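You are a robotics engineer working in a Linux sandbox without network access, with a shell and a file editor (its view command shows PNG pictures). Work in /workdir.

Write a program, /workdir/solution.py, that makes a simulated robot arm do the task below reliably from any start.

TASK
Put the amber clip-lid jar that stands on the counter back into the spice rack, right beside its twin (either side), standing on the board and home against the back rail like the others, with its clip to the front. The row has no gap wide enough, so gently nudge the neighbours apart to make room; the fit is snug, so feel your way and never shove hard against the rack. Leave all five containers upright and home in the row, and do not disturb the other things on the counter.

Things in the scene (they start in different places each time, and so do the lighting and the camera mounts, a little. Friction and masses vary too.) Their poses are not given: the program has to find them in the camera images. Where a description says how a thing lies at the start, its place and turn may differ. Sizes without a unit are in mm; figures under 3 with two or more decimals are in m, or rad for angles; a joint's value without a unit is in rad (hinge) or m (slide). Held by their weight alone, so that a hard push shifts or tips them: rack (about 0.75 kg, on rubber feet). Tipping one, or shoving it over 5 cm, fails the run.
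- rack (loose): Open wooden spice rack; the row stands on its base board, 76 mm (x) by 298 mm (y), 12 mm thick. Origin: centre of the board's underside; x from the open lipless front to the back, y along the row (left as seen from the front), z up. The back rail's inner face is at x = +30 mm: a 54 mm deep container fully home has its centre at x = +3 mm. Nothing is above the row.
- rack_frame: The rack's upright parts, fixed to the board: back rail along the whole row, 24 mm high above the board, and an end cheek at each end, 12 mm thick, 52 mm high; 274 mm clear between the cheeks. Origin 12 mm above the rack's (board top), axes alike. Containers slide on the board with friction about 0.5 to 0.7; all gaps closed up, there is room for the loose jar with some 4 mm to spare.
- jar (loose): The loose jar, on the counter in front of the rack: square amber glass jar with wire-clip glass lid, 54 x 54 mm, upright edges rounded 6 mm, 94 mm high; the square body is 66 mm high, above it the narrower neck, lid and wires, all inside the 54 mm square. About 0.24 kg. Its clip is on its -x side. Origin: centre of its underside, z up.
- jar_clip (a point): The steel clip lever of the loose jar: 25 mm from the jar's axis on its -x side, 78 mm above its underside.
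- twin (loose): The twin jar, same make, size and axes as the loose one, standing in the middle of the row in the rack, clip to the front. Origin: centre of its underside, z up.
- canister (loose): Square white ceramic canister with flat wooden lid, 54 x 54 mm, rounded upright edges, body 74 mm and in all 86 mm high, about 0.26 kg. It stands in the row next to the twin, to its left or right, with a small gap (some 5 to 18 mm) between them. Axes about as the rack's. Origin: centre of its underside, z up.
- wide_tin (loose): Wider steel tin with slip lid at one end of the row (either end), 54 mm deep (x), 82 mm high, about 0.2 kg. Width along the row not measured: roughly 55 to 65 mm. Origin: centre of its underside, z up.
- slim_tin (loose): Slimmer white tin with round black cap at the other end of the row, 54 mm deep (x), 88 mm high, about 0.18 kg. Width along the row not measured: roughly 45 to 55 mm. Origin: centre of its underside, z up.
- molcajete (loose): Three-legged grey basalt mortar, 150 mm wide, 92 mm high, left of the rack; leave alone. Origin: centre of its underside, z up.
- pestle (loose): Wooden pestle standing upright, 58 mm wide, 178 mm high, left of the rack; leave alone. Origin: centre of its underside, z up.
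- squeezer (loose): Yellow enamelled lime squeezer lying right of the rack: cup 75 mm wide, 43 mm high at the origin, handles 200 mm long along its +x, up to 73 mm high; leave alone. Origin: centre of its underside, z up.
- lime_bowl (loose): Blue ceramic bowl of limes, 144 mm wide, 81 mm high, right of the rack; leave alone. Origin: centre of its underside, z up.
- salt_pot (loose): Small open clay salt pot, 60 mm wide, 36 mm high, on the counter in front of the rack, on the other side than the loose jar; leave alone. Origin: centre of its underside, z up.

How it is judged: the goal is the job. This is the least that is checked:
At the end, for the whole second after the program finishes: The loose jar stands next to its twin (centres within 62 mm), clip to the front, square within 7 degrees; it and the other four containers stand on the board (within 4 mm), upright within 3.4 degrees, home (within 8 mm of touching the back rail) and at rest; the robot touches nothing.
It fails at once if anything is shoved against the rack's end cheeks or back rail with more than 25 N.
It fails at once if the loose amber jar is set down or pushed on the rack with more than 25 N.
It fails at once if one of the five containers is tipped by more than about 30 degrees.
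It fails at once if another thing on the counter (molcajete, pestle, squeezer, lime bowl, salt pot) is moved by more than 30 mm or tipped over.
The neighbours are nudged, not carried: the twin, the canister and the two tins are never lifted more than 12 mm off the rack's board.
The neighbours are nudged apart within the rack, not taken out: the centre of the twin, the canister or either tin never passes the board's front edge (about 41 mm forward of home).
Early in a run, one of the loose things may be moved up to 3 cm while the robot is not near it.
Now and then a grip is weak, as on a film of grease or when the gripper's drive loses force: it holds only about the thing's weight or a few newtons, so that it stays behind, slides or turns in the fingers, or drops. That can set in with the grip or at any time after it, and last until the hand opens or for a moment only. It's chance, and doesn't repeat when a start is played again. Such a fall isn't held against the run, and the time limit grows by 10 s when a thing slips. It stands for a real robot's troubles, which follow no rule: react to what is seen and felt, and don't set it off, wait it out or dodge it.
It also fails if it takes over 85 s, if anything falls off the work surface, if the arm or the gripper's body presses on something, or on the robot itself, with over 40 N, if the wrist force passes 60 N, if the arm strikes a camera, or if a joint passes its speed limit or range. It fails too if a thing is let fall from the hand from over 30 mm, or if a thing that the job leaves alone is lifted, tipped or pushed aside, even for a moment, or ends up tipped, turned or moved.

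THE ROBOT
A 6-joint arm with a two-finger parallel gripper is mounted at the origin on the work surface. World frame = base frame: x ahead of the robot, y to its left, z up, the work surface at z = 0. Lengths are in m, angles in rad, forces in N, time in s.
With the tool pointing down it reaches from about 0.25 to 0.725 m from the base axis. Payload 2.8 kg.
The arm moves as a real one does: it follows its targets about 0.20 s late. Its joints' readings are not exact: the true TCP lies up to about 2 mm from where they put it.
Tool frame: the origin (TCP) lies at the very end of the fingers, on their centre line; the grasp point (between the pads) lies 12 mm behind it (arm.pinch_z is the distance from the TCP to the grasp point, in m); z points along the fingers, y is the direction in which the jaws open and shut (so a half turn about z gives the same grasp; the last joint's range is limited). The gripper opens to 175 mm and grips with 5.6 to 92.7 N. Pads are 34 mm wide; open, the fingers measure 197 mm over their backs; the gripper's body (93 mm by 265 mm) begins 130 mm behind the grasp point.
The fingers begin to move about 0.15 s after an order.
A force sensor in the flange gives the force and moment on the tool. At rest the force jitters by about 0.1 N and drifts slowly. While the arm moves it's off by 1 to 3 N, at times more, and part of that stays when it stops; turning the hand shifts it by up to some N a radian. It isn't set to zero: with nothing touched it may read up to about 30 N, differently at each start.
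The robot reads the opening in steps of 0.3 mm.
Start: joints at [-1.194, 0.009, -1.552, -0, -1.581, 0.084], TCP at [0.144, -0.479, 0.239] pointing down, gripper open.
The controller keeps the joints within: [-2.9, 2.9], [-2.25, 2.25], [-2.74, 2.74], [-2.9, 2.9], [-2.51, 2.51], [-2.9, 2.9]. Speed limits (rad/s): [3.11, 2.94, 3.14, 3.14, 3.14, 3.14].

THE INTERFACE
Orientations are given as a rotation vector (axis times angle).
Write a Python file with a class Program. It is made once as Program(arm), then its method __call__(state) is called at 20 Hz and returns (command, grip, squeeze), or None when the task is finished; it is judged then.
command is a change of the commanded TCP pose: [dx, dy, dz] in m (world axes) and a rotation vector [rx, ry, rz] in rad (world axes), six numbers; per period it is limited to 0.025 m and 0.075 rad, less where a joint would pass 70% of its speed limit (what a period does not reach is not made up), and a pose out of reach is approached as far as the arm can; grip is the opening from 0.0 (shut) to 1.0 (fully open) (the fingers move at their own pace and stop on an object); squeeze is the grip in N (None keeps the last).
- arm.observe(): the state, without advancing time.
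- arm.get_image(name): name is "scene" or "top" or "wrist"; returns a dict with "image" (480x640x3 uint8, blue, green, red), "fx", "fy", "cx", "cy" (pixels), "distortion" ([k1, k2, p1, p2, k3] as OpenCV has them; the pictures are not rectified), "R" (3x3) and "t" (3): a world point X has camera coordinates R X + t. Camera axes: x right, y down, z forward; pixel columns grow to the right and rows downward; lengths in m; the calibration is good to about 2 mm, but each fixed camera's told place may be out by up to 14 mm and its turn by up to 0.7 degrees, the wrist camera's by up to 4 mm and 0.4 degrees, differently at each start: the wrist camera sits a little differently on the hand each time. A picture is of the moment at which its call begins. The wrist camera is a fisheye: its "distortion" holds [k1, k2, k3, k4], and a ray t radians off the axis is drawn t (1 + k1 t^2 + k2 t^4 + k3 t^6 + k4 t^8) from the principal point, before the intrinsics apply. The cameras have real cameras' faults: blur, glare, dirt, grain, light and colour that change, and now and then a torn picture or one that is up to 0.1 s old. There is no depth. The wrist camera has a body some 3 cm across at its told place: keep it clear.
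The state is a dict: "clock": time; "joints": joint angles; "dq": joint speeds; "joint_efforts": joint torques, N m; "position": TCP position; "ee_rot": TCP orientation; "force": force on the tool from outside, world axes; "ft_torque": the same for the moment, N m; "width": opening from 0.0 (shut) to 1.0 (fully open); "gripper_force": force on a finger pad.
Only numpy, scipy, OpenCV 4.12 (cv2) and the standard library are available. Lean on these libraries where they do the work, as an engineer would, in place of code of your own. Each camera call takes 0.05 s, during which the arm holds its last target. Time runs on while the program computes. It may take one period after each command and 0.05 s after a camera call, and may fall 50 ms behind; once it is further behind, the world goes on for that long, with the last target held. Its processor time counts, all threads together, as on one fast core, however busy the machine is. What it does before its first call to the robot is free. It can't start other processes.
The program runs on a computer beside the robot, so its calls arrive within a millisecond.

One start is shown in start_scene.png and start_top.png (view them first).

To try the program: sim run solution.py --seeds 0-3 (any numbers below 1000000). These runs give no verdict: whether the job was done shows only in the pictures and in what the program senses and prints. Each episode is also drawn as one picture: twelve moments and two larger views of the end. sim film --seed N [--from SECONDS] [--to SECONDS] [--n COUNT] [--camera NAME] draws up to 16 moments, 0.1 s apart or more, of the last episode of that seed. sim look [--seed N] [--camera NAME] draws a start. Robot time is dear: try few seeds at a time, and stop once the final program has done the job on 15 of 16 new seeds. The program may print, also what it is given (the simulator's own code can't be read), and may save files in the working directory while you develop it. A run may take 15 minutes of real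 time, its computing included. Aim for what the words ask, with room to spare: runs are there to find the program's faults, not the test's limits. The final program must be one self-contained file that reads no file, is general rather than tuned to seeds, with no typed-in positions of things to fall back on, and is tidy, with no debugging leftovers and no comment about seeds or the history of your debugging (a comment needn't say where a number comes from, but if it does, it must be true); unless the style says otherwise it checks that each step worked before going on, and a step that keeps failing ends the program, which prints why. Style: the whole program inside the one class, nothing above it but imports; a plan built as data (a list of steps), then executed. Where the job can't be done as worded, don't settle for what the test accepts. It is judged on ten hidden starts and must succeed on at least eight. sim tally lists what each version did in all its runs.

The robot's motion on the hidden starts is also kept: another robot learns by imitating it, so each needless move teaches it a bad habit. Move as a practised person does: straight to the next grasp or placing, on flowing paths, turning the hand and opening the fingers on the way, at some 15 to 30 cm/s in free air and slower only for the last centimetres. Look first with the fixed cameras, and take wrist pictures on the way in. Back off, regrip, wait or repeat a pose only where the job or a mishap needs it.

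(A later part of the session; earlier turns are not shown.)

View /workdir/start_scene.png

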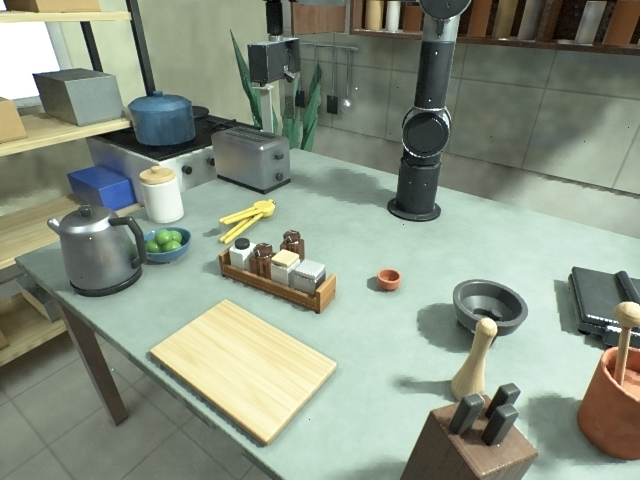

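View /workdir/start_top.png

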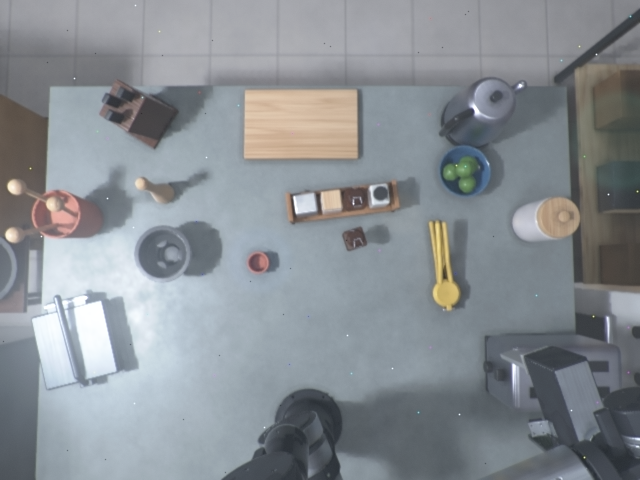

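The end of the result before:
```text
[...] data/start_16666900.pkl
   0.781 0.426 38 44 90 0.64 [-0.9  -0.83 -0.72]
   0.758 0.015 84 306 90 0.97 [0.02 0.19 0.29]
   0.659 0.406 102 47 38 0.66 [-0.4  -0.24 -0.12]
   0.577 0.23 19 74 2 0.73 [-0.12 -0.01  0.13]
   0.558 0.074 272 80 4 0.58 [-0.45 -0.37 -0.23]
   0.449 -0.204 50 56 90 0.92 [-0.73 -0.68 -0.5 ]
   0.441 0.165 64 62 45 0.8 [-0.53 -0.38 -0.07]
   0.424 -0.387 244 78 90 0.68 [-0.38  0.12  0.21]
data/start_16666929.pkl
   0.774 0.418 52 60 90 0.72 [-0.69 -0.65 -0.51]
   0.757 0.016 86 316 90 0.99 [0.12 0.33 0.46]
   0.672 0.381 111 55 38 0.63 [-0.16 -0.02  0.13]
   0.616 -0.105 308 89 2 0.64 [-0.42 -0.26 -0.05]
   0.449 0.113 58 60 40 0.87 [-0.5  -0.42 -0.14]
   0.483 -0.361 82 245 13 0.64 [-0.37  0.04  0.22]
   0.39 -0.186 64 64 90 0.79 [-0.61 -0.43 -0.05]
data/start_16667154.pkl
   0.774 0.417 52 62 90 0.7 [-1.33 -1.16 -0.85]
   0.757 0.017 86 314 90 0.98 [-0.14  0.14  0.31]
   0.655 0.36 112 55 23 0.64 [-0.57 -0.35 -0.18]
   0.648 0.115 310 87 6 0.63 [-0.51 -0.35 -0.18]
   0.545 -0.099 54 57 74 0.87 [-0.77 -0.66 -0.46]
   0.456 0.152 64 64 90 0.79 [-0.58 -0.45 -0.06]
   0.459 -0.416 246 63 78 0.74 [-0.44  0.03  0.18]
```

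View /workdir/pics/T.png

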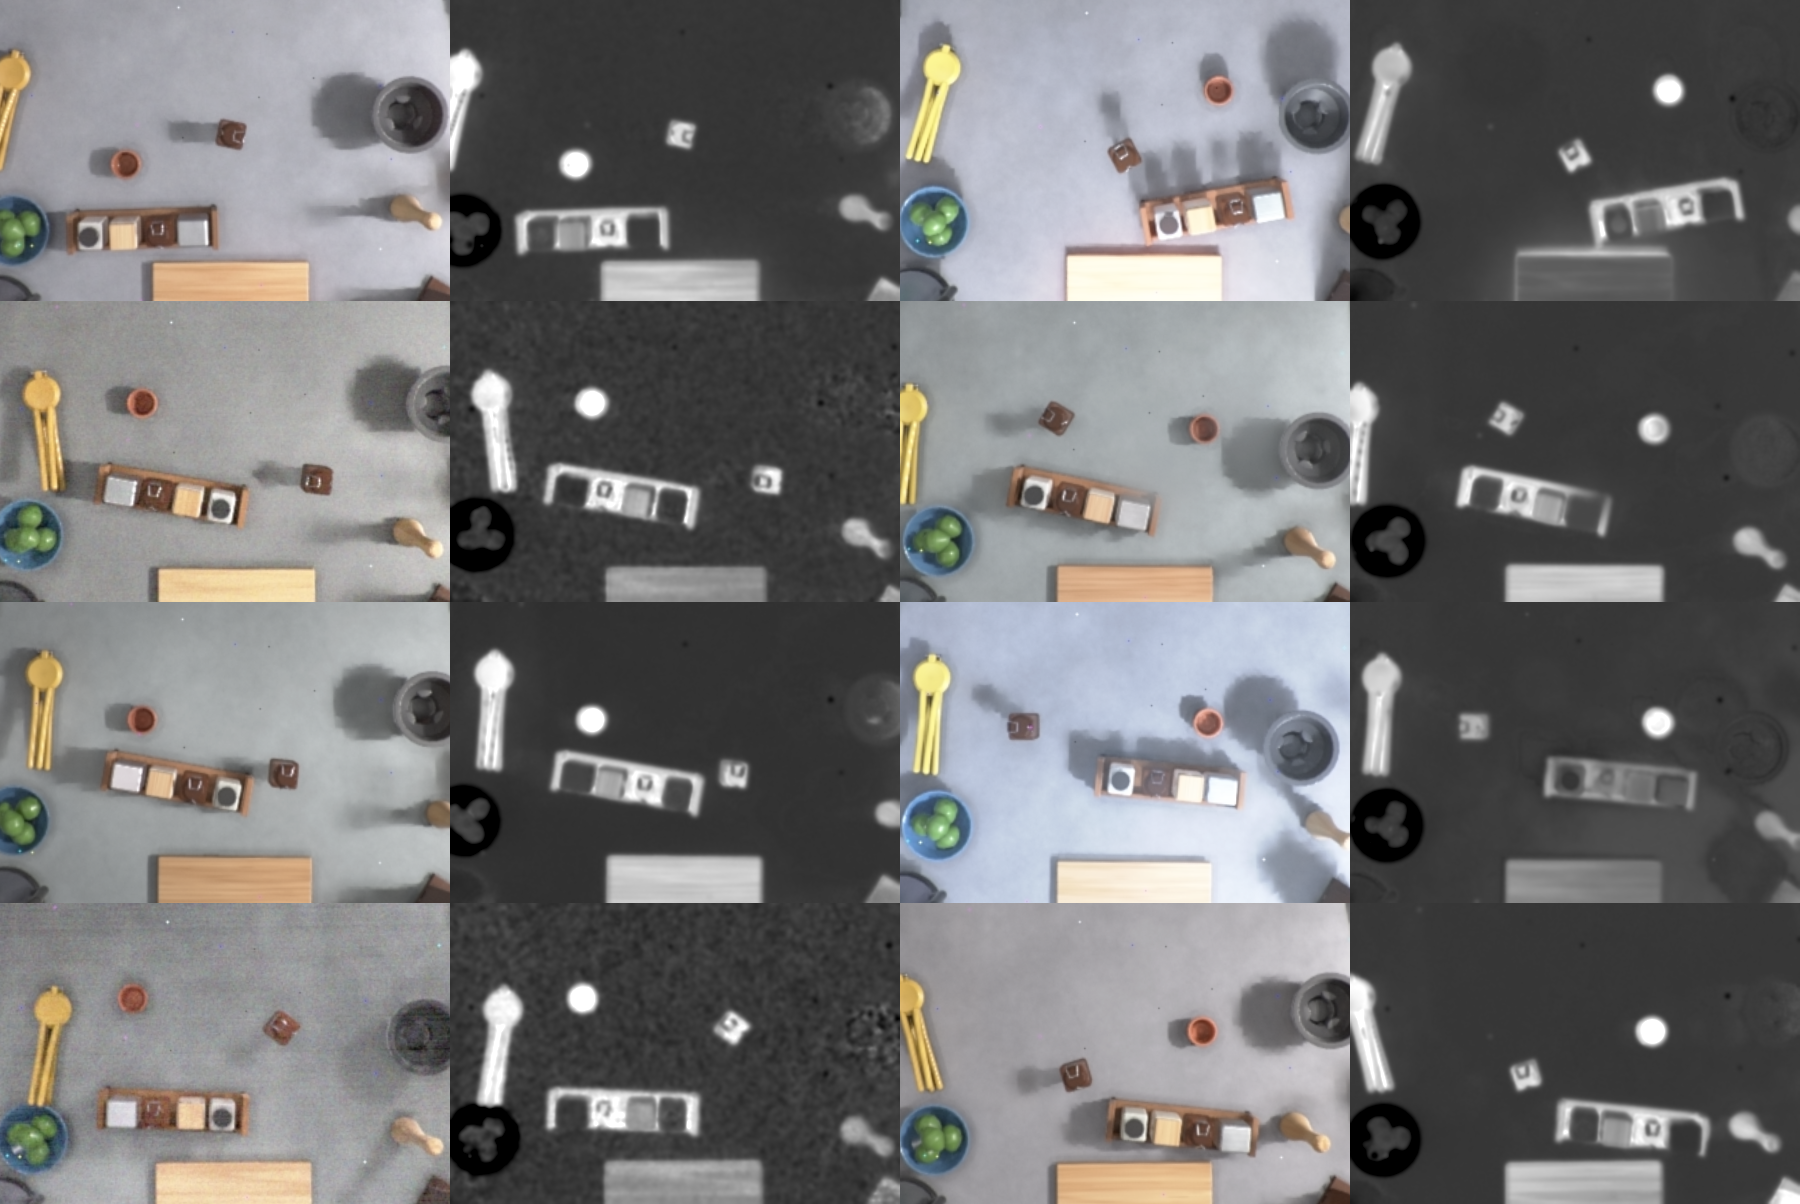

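```bash
cd /workdir; cat > probe1.py <<'E'
import numpy as np, pickle, os, time, cv2
from scipy.spatial.transform import Rotation as Rot
def proj(c,X):
    P=X@np.array(c['R']).T+c['t']
    x,y=P[...,0]/P[...,2],P[...,1]/P[...,2]
    k1,k2,p1,p2,k3=c['distortion'];r=x*x+y*y;g=1+r*(k1+r*(k2+r*k3))
    return np.stack([c['fx']*(x*g+2*p1*x*y+p2*(r+2*x*x))+c['cx'],c['fy']*(y*g+p1*(r+2*y*y)+2*p2*x*y)+c['cy']],-1)
def coarse(c):
    s=.003
    xs=np.arange(.2,.8,s);ys=np.arange(-.45,.45,s)
    G=np.stack(np.meshgrid(xs,ys,[.05],indexing='ij'),-1)[:,:,0]
    im=cv2.remap(c['image'],proj(c,G).astype('f4'),None,cv2.INTER_LINEAR)
    L=np.log(cv2.GaussianBlur(im.astype('f4'),(0,0),.7)+8)
    L-=np.median(L.reshape(-1,3),0)
    red=np.clip(L[...,2]-.5*L[...,1]-.5*L[...,0],0,.3)
    best=(-1,)
    u,v=np.meshgrid(np.arange(-35,36)*s,np.arange(-60,61)*s,indexing='ij')
    for a in np.radians(np.arange(-30,31,2)):
        x=u*np.cos(a)+v*np.sin(a);y=-u*np.sin(a)+v*np.cos(a)
        T=((abs(x)<.04)&(abs(y)<.151)).astype('f4')
        T[(x>-.024)&(abs(y)<.133)&(abs(y)>.065)]=0
        r=cv2.matchTemplate(red,T,cv2.TM_CCOEFF_NORMED);_,m,_,l=cv2.minMaxLoc(r)
        if m>best[0]:best=(m,xs[l[1]+35],ys[l[0]+60],a)
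    m=(red>.12).astype('u1');J=[]
    for k in cv2.findContours(m,cv2.RETR_EXTERNAL,cv2.CHAIN_APPROX_NONE)[0]:
        (a,b),(w,h),t=cv2.minAreaRect(k)
        if .042<min(w,h)*s and max(w,h)*s<.075 and abs(-.45+a*s)<.3:
            mm=np.zeros_like(m);cv2.drawContours(mm,[k],0,1,-1)
            J.append((np.median(L[mm>0][:,2]),.2+b*s,-.45+a*s,-np.radians(t)))
    return best,min(J)
def down(yaw): return Rot.from_euler('z',yaw)*Rot.from_euler('x',np.pi)
class Program:
    def __init__(s, arm):
        s.arm=arm;s.g=s.run();s.log=[];s.pics=[];s.grip=1
    def __call__(s, st):
        s.st=st;s.log.append(dict(st,cmd=getattr(s,'p',None)))
        r=next(s.g,None)
        if r is None: pickle.dump((s.pics,s.log),open('data/fly_%d.pkl'%(time.time()*1000%1e8),'wb'))
        return r
    def snap(s,tag,n='wrist'):
        st=s.arm.observe();c=s.arm.get_image(n);c.update(tag=tag,name=n,st=st);s.pics.append(c);return c
    def go(s,p,yaw,T,tag=None):
        p0,y0=s.p.copy(),s.yaw;n=int(T*20)
        for i in range(1,n+1):
            u=i/n;u=u*u*(3-2*u);q=p0+(np.array(p)-p0)*u;y=y0+(yaw-y0)*u
            c=np.r_[q-s.p,0,0,y-s.yaw];s.p,s.yaw=q,y
            yield c,s.grip,10
        for i in range(8): yield np.zeros(6),s.grip,10
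        if tag:s.snap(tag)
    def run(s):
        s.p=s.st['position'].copy();M=Rot.from_rotvec(s.st['ee_rot']).as_matrix();s.yaw=np.arctan2(M[1,0],M[0,0])
        c=s.snap('start','top');s.snap('start','scene');s.snap('start')
        r,j=coarse(c);print(r,j)
        side=1 if int(r[1]*1e4/30)%2 else -1
        y=r[3]+side*np.pi/2;s.grip=.6
        yield from s.go([r[1]-.05,r[2]-.1,.22],y,3,'r22')
        yield from s.go([r[1],r[2],.17],y,.8,'r17')
        yield from s.go([r[1],r[2],.13],y,.5,'r13')
        yield from s.go([r[1],r[2],.06],y,.8,'r06');s.snap('r06','scene')
        yield from s.go([r[1],r[2],.15],y,.8)
        yj=j[3]+np.round((y-j[3])/(np.pi/2))*np.pi/2
        yield from s.go([j[1],j[2],.17],yj,1.3,'j17')
        yield from s.go([j[1],j[2],.12],yj,.5,'j12')
E
sim run probe1.py --seeds 0-5; ls data pics
```

```text
seed 0: ran (12.3 s)
  peaks (forces smoothed over 0.04 s; joint_speed as a share of its limit): {'wrist_N': 1.77, 'joint_speed': 0.24}
  printed:
    (0.8771388530731201, np.float64(0.5960000000000003), np.float64(-0.08099999999999968), np.float64(-0.20943951023931956)) (np.float32(-0.46371698), 0.4341348342895508, -0.13808427429199222, np.float64(-0.558599303645638))
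seed 1: ran (12.3 s)
  peaks (forces smoothed over 0.04 s; joint_speed as a share of its limit): {'wrist_N': 1.76, 'joint_speed': 0.27}
  printed:
    (0.7083723545074463, np.float64(0.6170000000000004), np.float64(0.18300000000000055), np.float64(0.17453292519943295)) (np.float32(-0.35126543), 0.5122264099121094, -0.0007075195312499782, np.float64(-1.0636978315204562))
seed 2: ran (12.3 s)
  peaks (forces smoothed over 0.04 s; joint_speed as a share of its limit): {'wrist_N': 1.75, 'joint_speed': 0.27}
  printed:
    (0.8965789675712585, np.float64(0.5870000000000004), np.float64(-0.10799999999999971), np.float64(-0.17453292519943295)) (np.float32(-0.3464918), 0.5569999999999999, 0.183, np.float64(-1.5707963267948966))
seed 3: ran (12.3 s)
  peaks (forces smoothed over 0.04 s; joint_speed as a share of its limit): {'wrist_N': 1.74, 'joint_speed': 0.25}
  printed:
    (0.6767868399620056, np.float64(0.6560000000000004), np.float64(-0.16499999999999976), np.float64(0.03490658503988659)) (np.float32(-0.50890255), 0.4676346206665039, 0.010673080444335958, np.float64(-0.19739556394651794))
seed 4: ran (12.3 s)
  peaks (forces smoothed over 0.04 s; joint_speed as a share of its limit): {'wrist_N': 1.76, 'joint_speed': 0.23}
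  printed:
    (0.891791820526123, np.float64(0.5600000000000003), np.float64(-0.0959999999999997), np.float64(-0.17453292519943295)) (np.float32(-0.42179966), 0.545, 0.11700000000000005, np.float64(-1.5707963267948966))
seed 5: ran (12.3 s)
  peaks (forces smoothed over 0.04 s; joint_speed as a share of its limit): {'wrist_N': 1.87, 'joint_speed': 0.25}
  printed:
    (0.7643323540687561, np.float64(0.5630000000000004), np.float64(0.09000000000000047), np.float64(-0.10471975511965978)) (np.float32(-0.48925972), 0.449, -0.20400000000000001, np.float64(-1.5707963267948966))
seed 0 drawn, picture: /workdir/pics/film_14_0.png
seed 1 drawn, picture: /workdir/pics/film_14_1.png
seed 2 drawn, picture: /workdir/pics/film_14_2.png
seed 3 drawn, picture: /workdir/pics/film_14_3.png
seed 4 drawn, picture: /workdir/pics/film_14_4.png
seed 5 drawn, picture: /workdir/pics/film_14_5.png
6 run
data:
fly_16941607.pkl
fly_16942327.pkl
fly_16943612.pkl
fly_16943686.pkl
fly_17016134.pkl
fly_17016440.pkl
start_16631072.pkl
start_16631768.pkl
start_16631985.pkl
start_16632402.pkl
start_16665788.pkl
start_16666900.pkl
start_16666929.pkl
start_16667154.pkl

pics:
S.png
T.png
film_14_0.png
film_14_1.png
film_14_2.png
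film_14_3.png
film_14_4.png
film_14_5.png
look_1.png
```

```bash
cd /workdir; cat > v2.py <<'E'
import pickle,glob,cv2,numpy as np
R=[];J=[]
for f in sorted(glob.glob('data/fly_*')):
    P,log=pickle.load(open(f,'rb'))
    w={c['tag']:c for c in P if c['name']=='wrist'}
    R.append(np.hstack([cv2.resize(w[t]['image'][130:300,240:400],None,fx=3,fy=3,interpolation=cv2.INTER_CUBIC) for t in('r17','r13','r06','j12')]))
cv2.imwrite('pics/T.png',np.vstack(R[:3]));cv2.imwrite('pics/S.png',np.vstack(R[3:]))
E
python3 v2.py
```

View /workdir/pics/T.png

View /workdir/pics/S.png

View /workdir/pics/film_14_0.png

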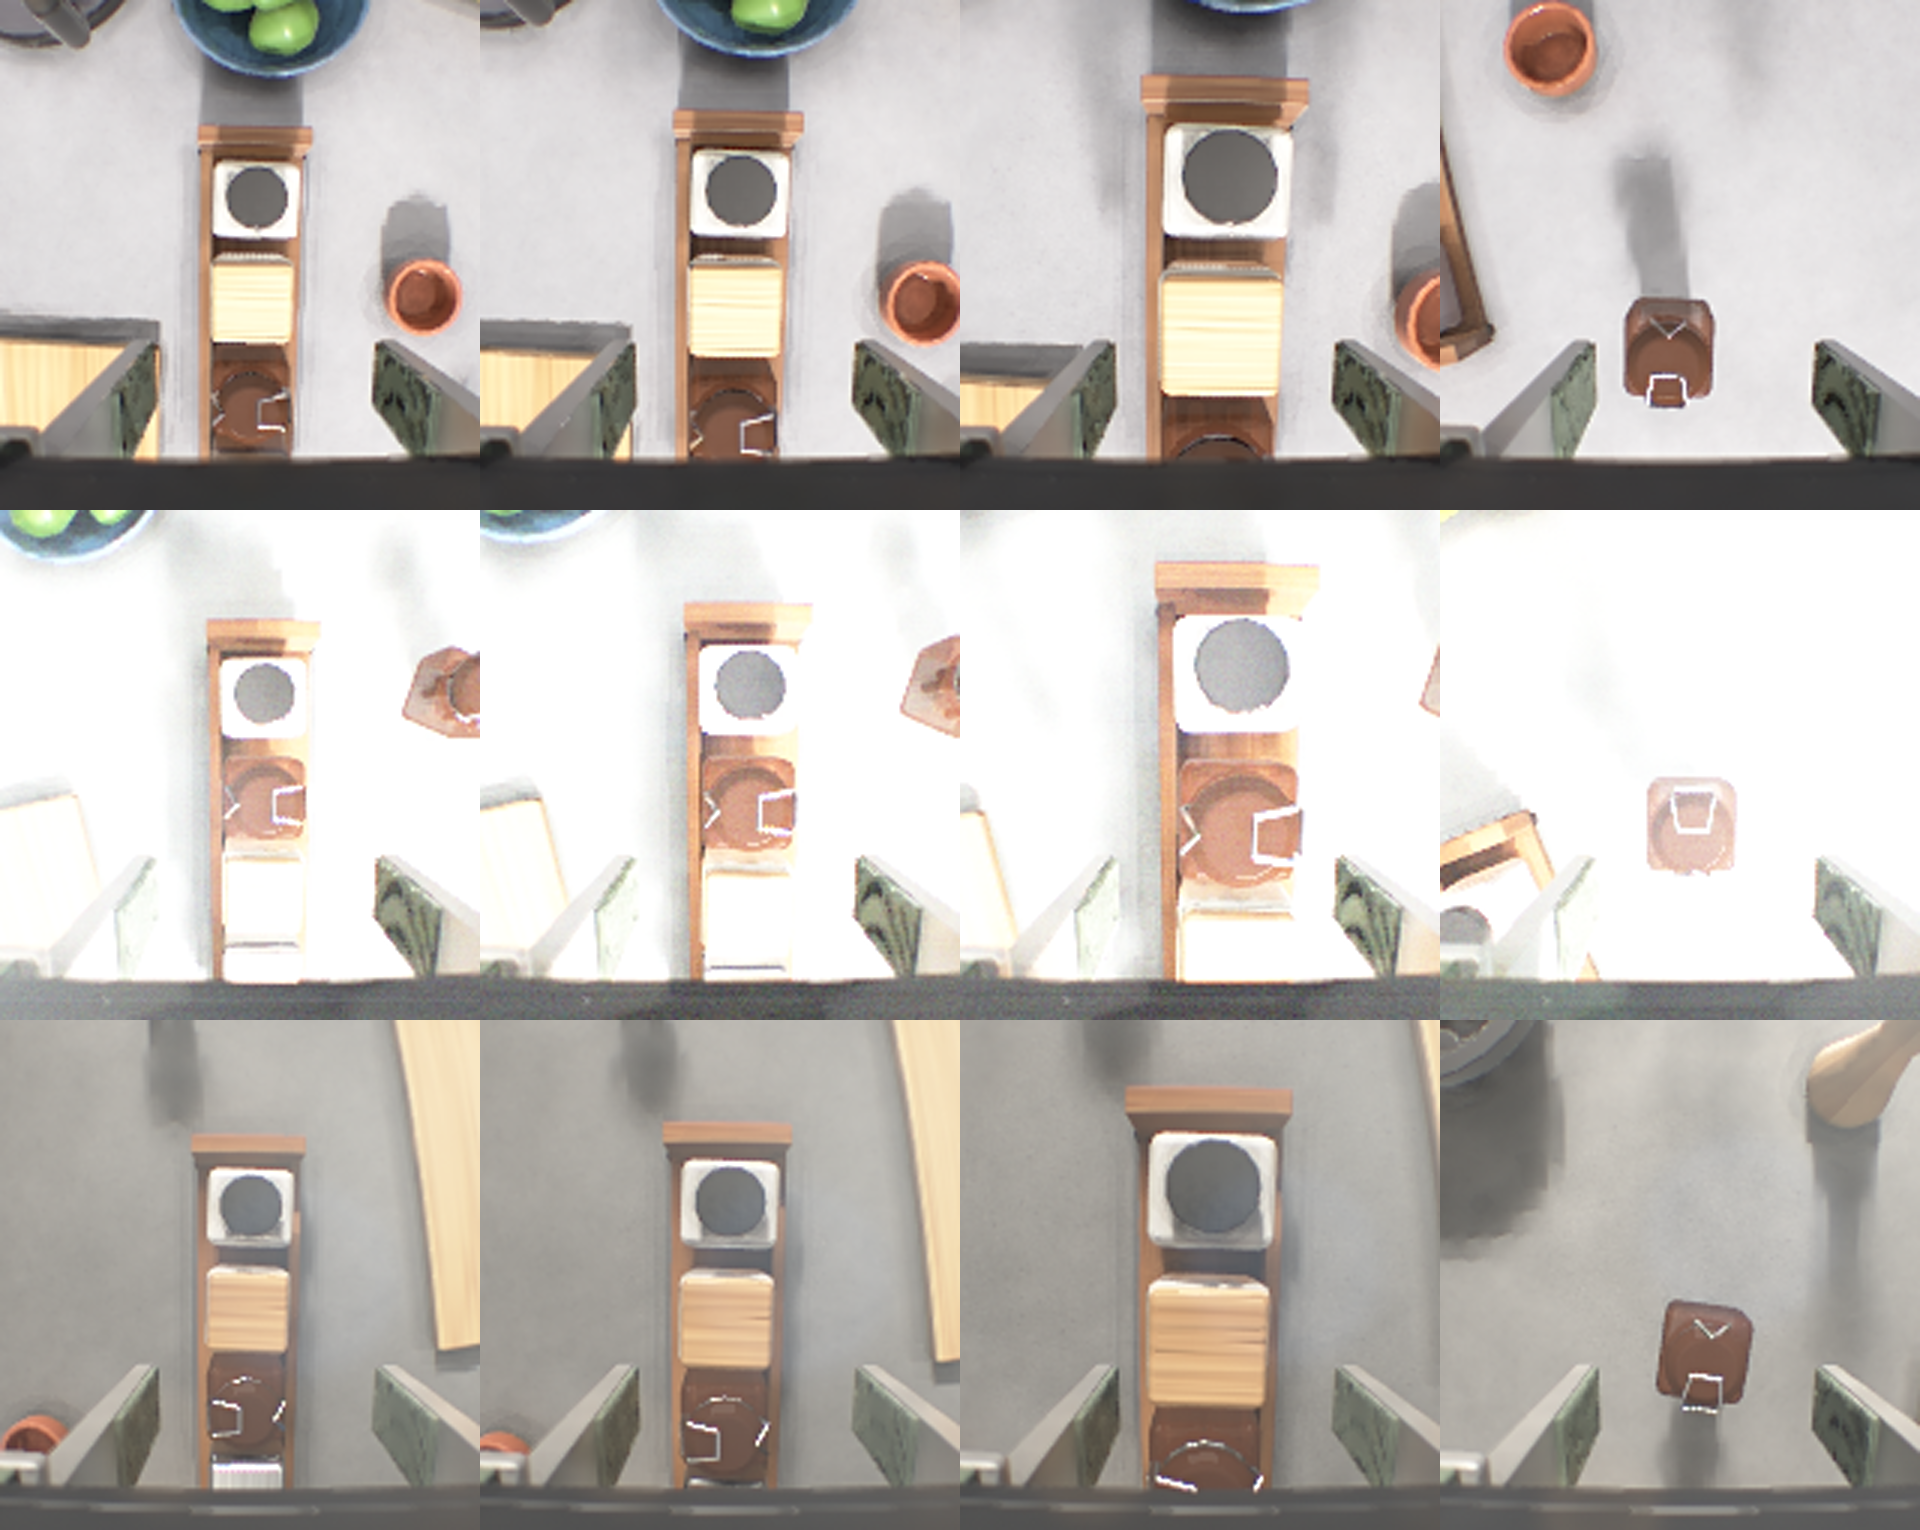

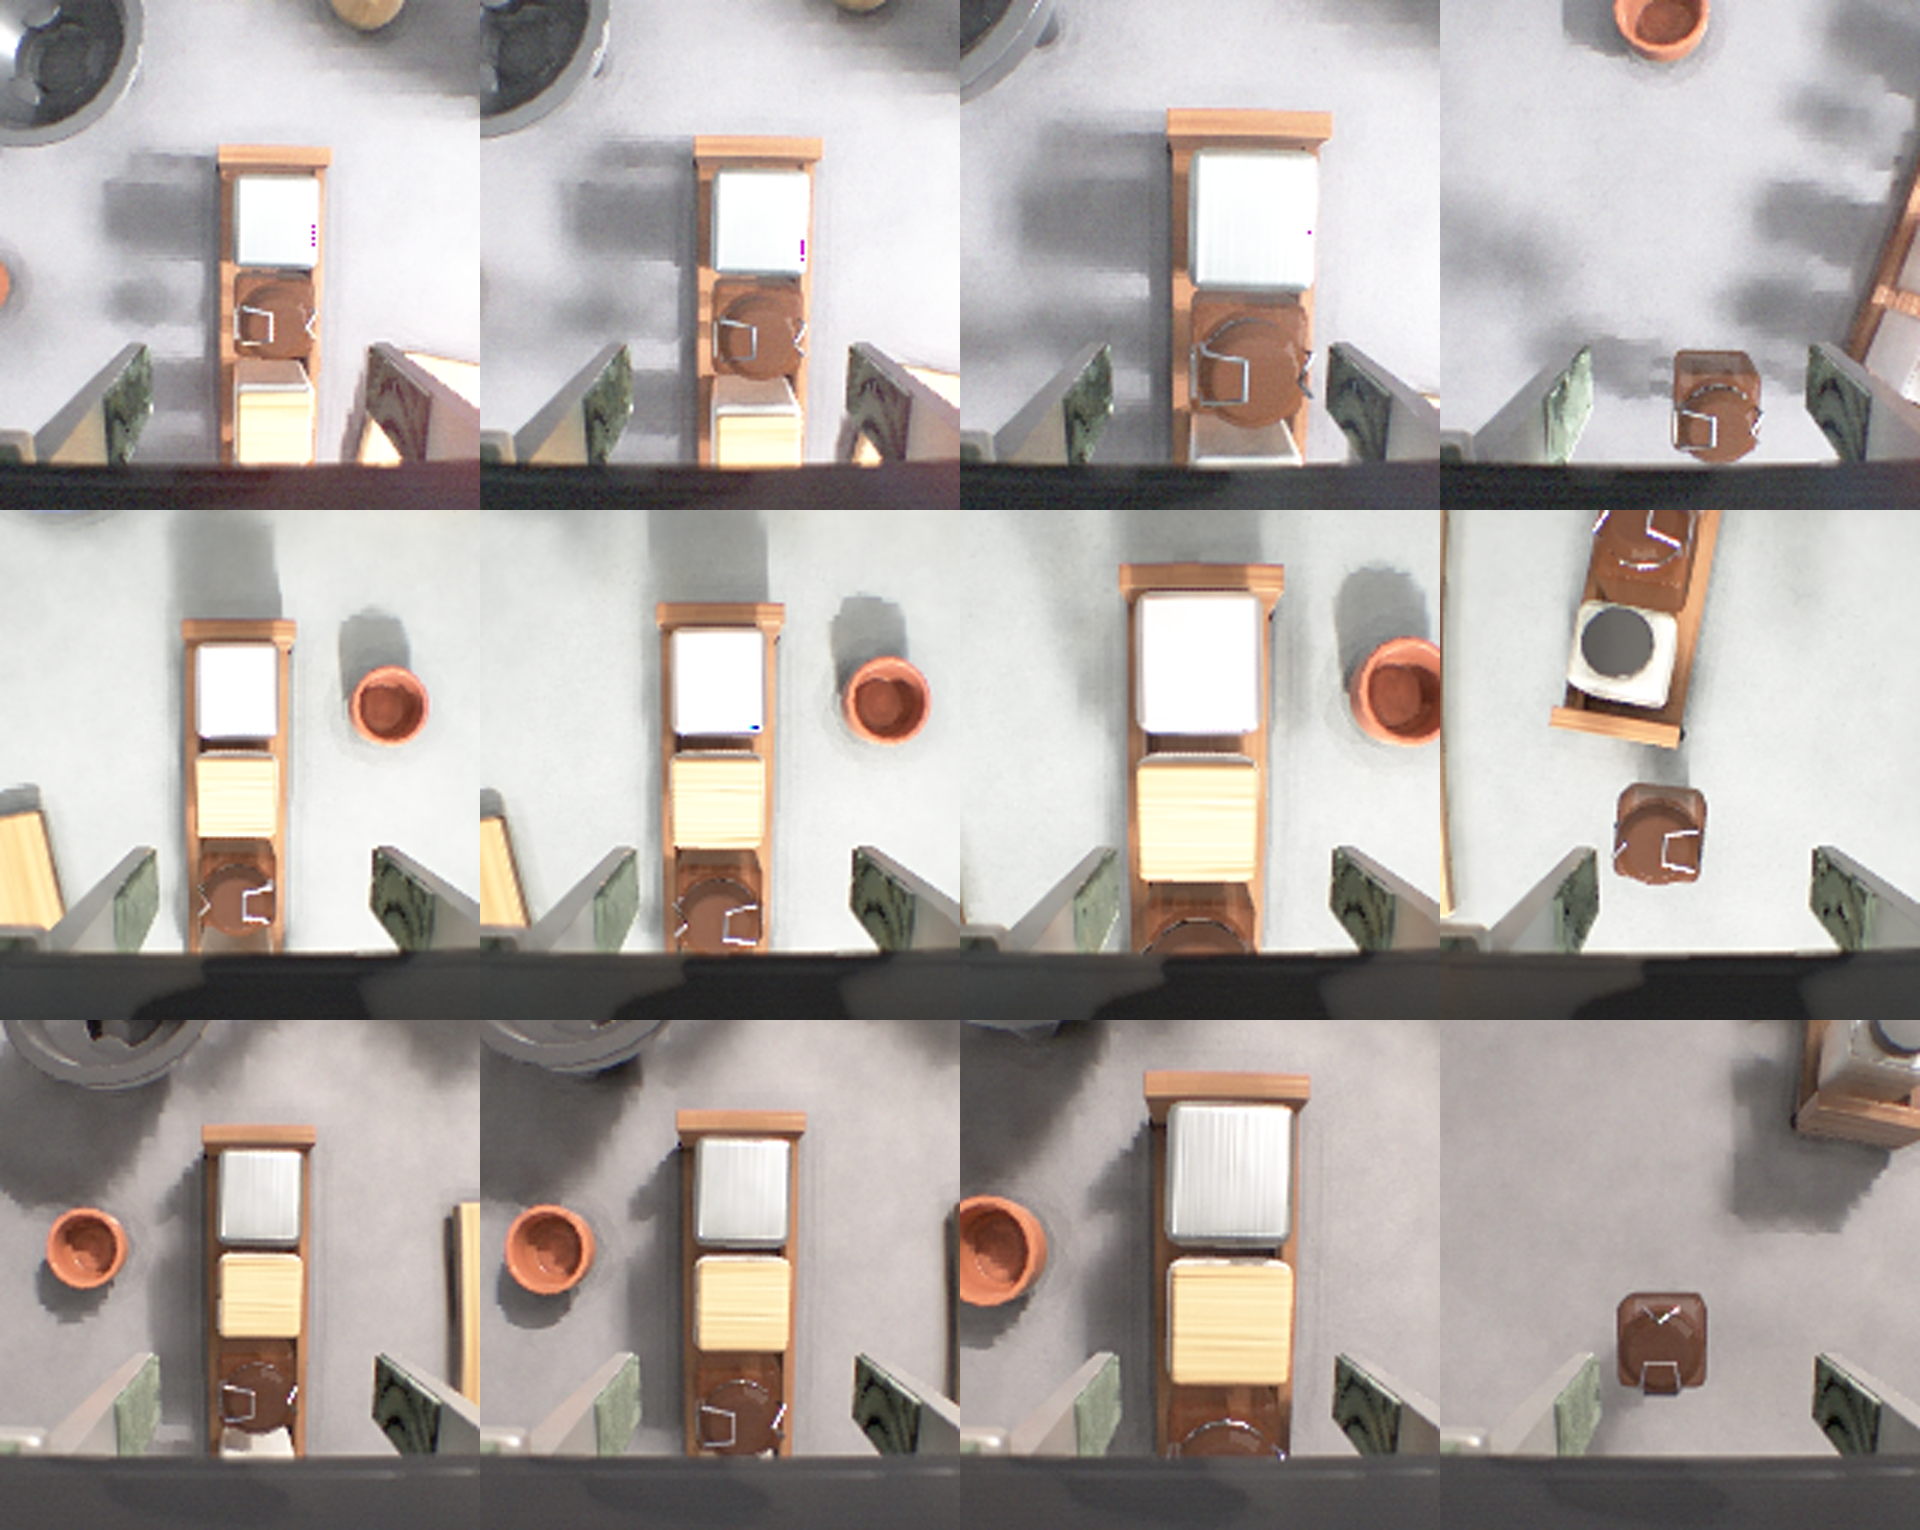

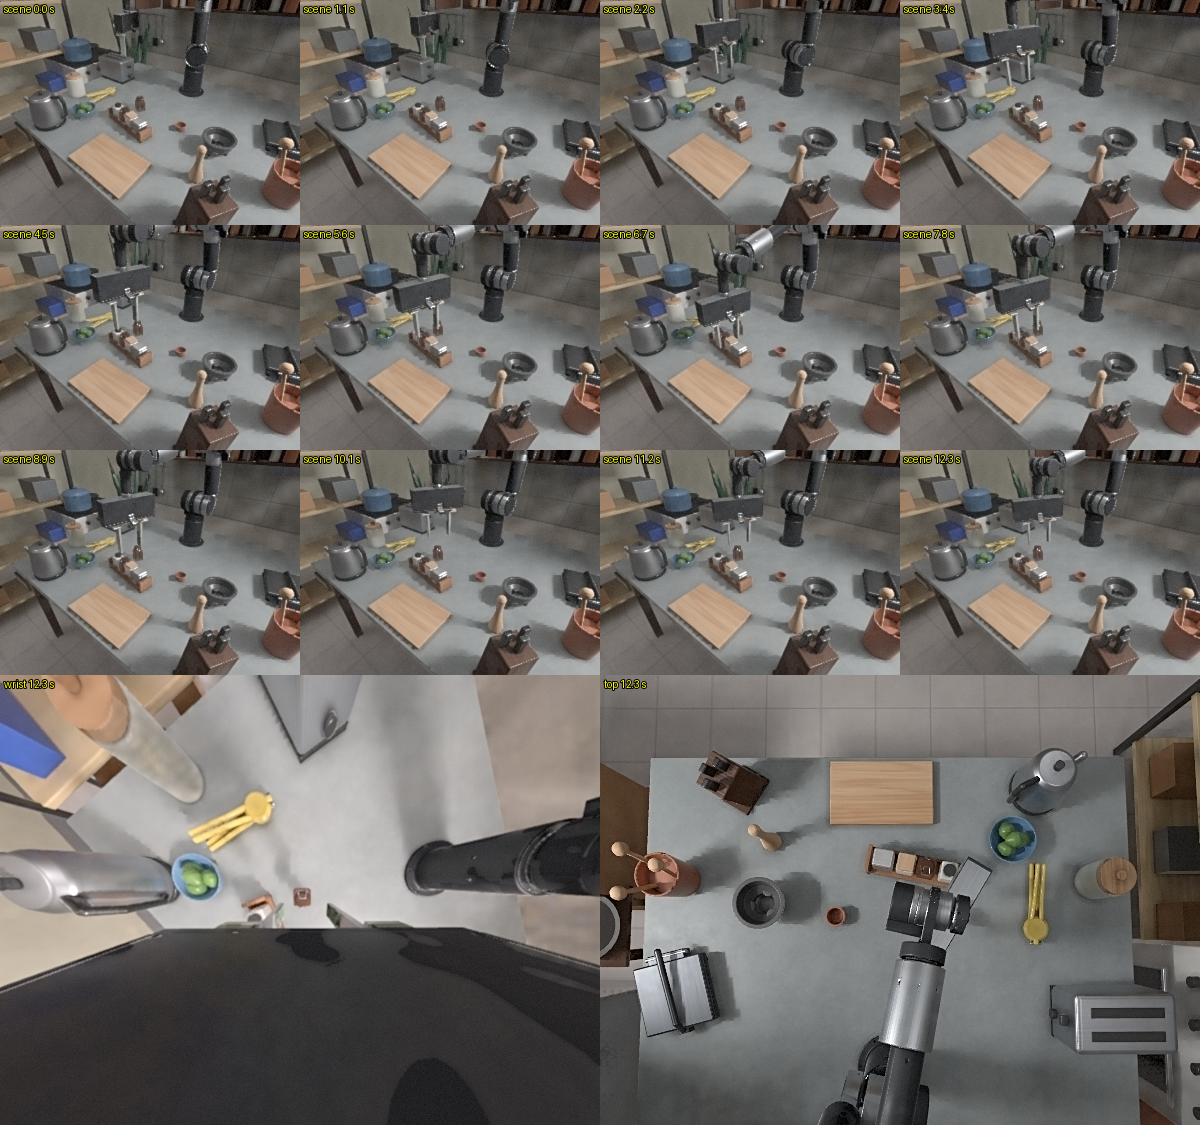

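```bash
cd /workdir; cat > v3.py <<'E'
import pickle,glob,cv2,numpy as np
from scipy.spatial.transform import Rotation as Rot
def fp(c,X):
    P=X.reshape(-1,3)@np.array(c['R']).T+c['t']
    K=np.array([[c['fx'],0,c['cx']],[0,c['fy'],c['cy']],[0,0,1]])
    return cv2.fisheye.distortPoints((P[:,:2]/P[:,2:])[None],K,np.array(c['distortion']))[0].reshape(X.shape[:-1]+(2,))
A=[];B=[]
for f in sorted(glob.glob('data/fly_*')):
    P,log=pickle.load(open(f,'rb'))
    w={c['tag']:c for c in P if c['name']=='wrist'}
    c=w['r22'];st=c['st'];M=Rot.from_rotvec(st['ee_rot']).as_matrix();p=st['position']
    print(M.T@(-np.array(c['R']).T@c['t']-p),st['width']*175)
    im=cv2.resize(c['image'][225:295,255:385],None,fx=7,fy=7,interpolation=cv2.INTER_CUBIC)
    h=st['width']*.175/2
    for s in(-1,1):
        Q=np.array([[x,s*(h+y),-z] for x in(-.017,.017) for y in(0,.011) for z in(0,.01,.02,.03,.04,.06)])
        for u in (fp(c,Q@M.T+p)-[255,225]+.5)*7: cv2.circle(im,tuple(int(v) for v in u),2,(0,0,255),-1)
    A.append(im)
    for tag,z,cx in(('r06',.108,.03),('j12',.092,.03)):
        c=w[tag];st=c['st'];M=Rot.from_rotvec(st['ee_rot']).as_matrix();p=st['position']
        a,b=np.meshgrid(cx-np.arange(-240,240)*.00025,np.arange(-160,160)*.00025,indexing='ij')
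        X=p+a[...,None]*M[:,0]+b[...,None]*M[:,1];X[...,2]=z
        o=cv2.remap(c['image'],fp(c,X).astype('f4'),None,cv2.INTER_CUBIC);o[::40,::4]=(255,0,0);o[::4,::40]=(255,0,0);B.append(o)
cv2.imwrite('pics/T.png',np.vstack([np.hstack(A[i:i+2]) for i in(0,2,4)]));cv2.imwrite('pics/S.png',np.vstack([np.hstack(B[0::2]),np.hstack(B[1::2])]))
E
python3 v3.py
```

View /workdir/pics/T.png

View /workdir/pics/S.png

```text
[ 0.06833276 -0.01213827 -0.24376784] 104.97599176860635
[ 0.06833228 -0.01214372 -0.24377303] 104.97599176860635
[ 0.06833476 -0.01212788 -0.24377049] 104.97599176860635
[ 0.0683333  -0.01213522 -0.24376657] 104.97599176860635
[ 0.06833084 -0.01213782 -0.24376728] 104.97599176860635
[ 0.06833869 -0.01213367 -0.24376426] 104.97599176860635
```

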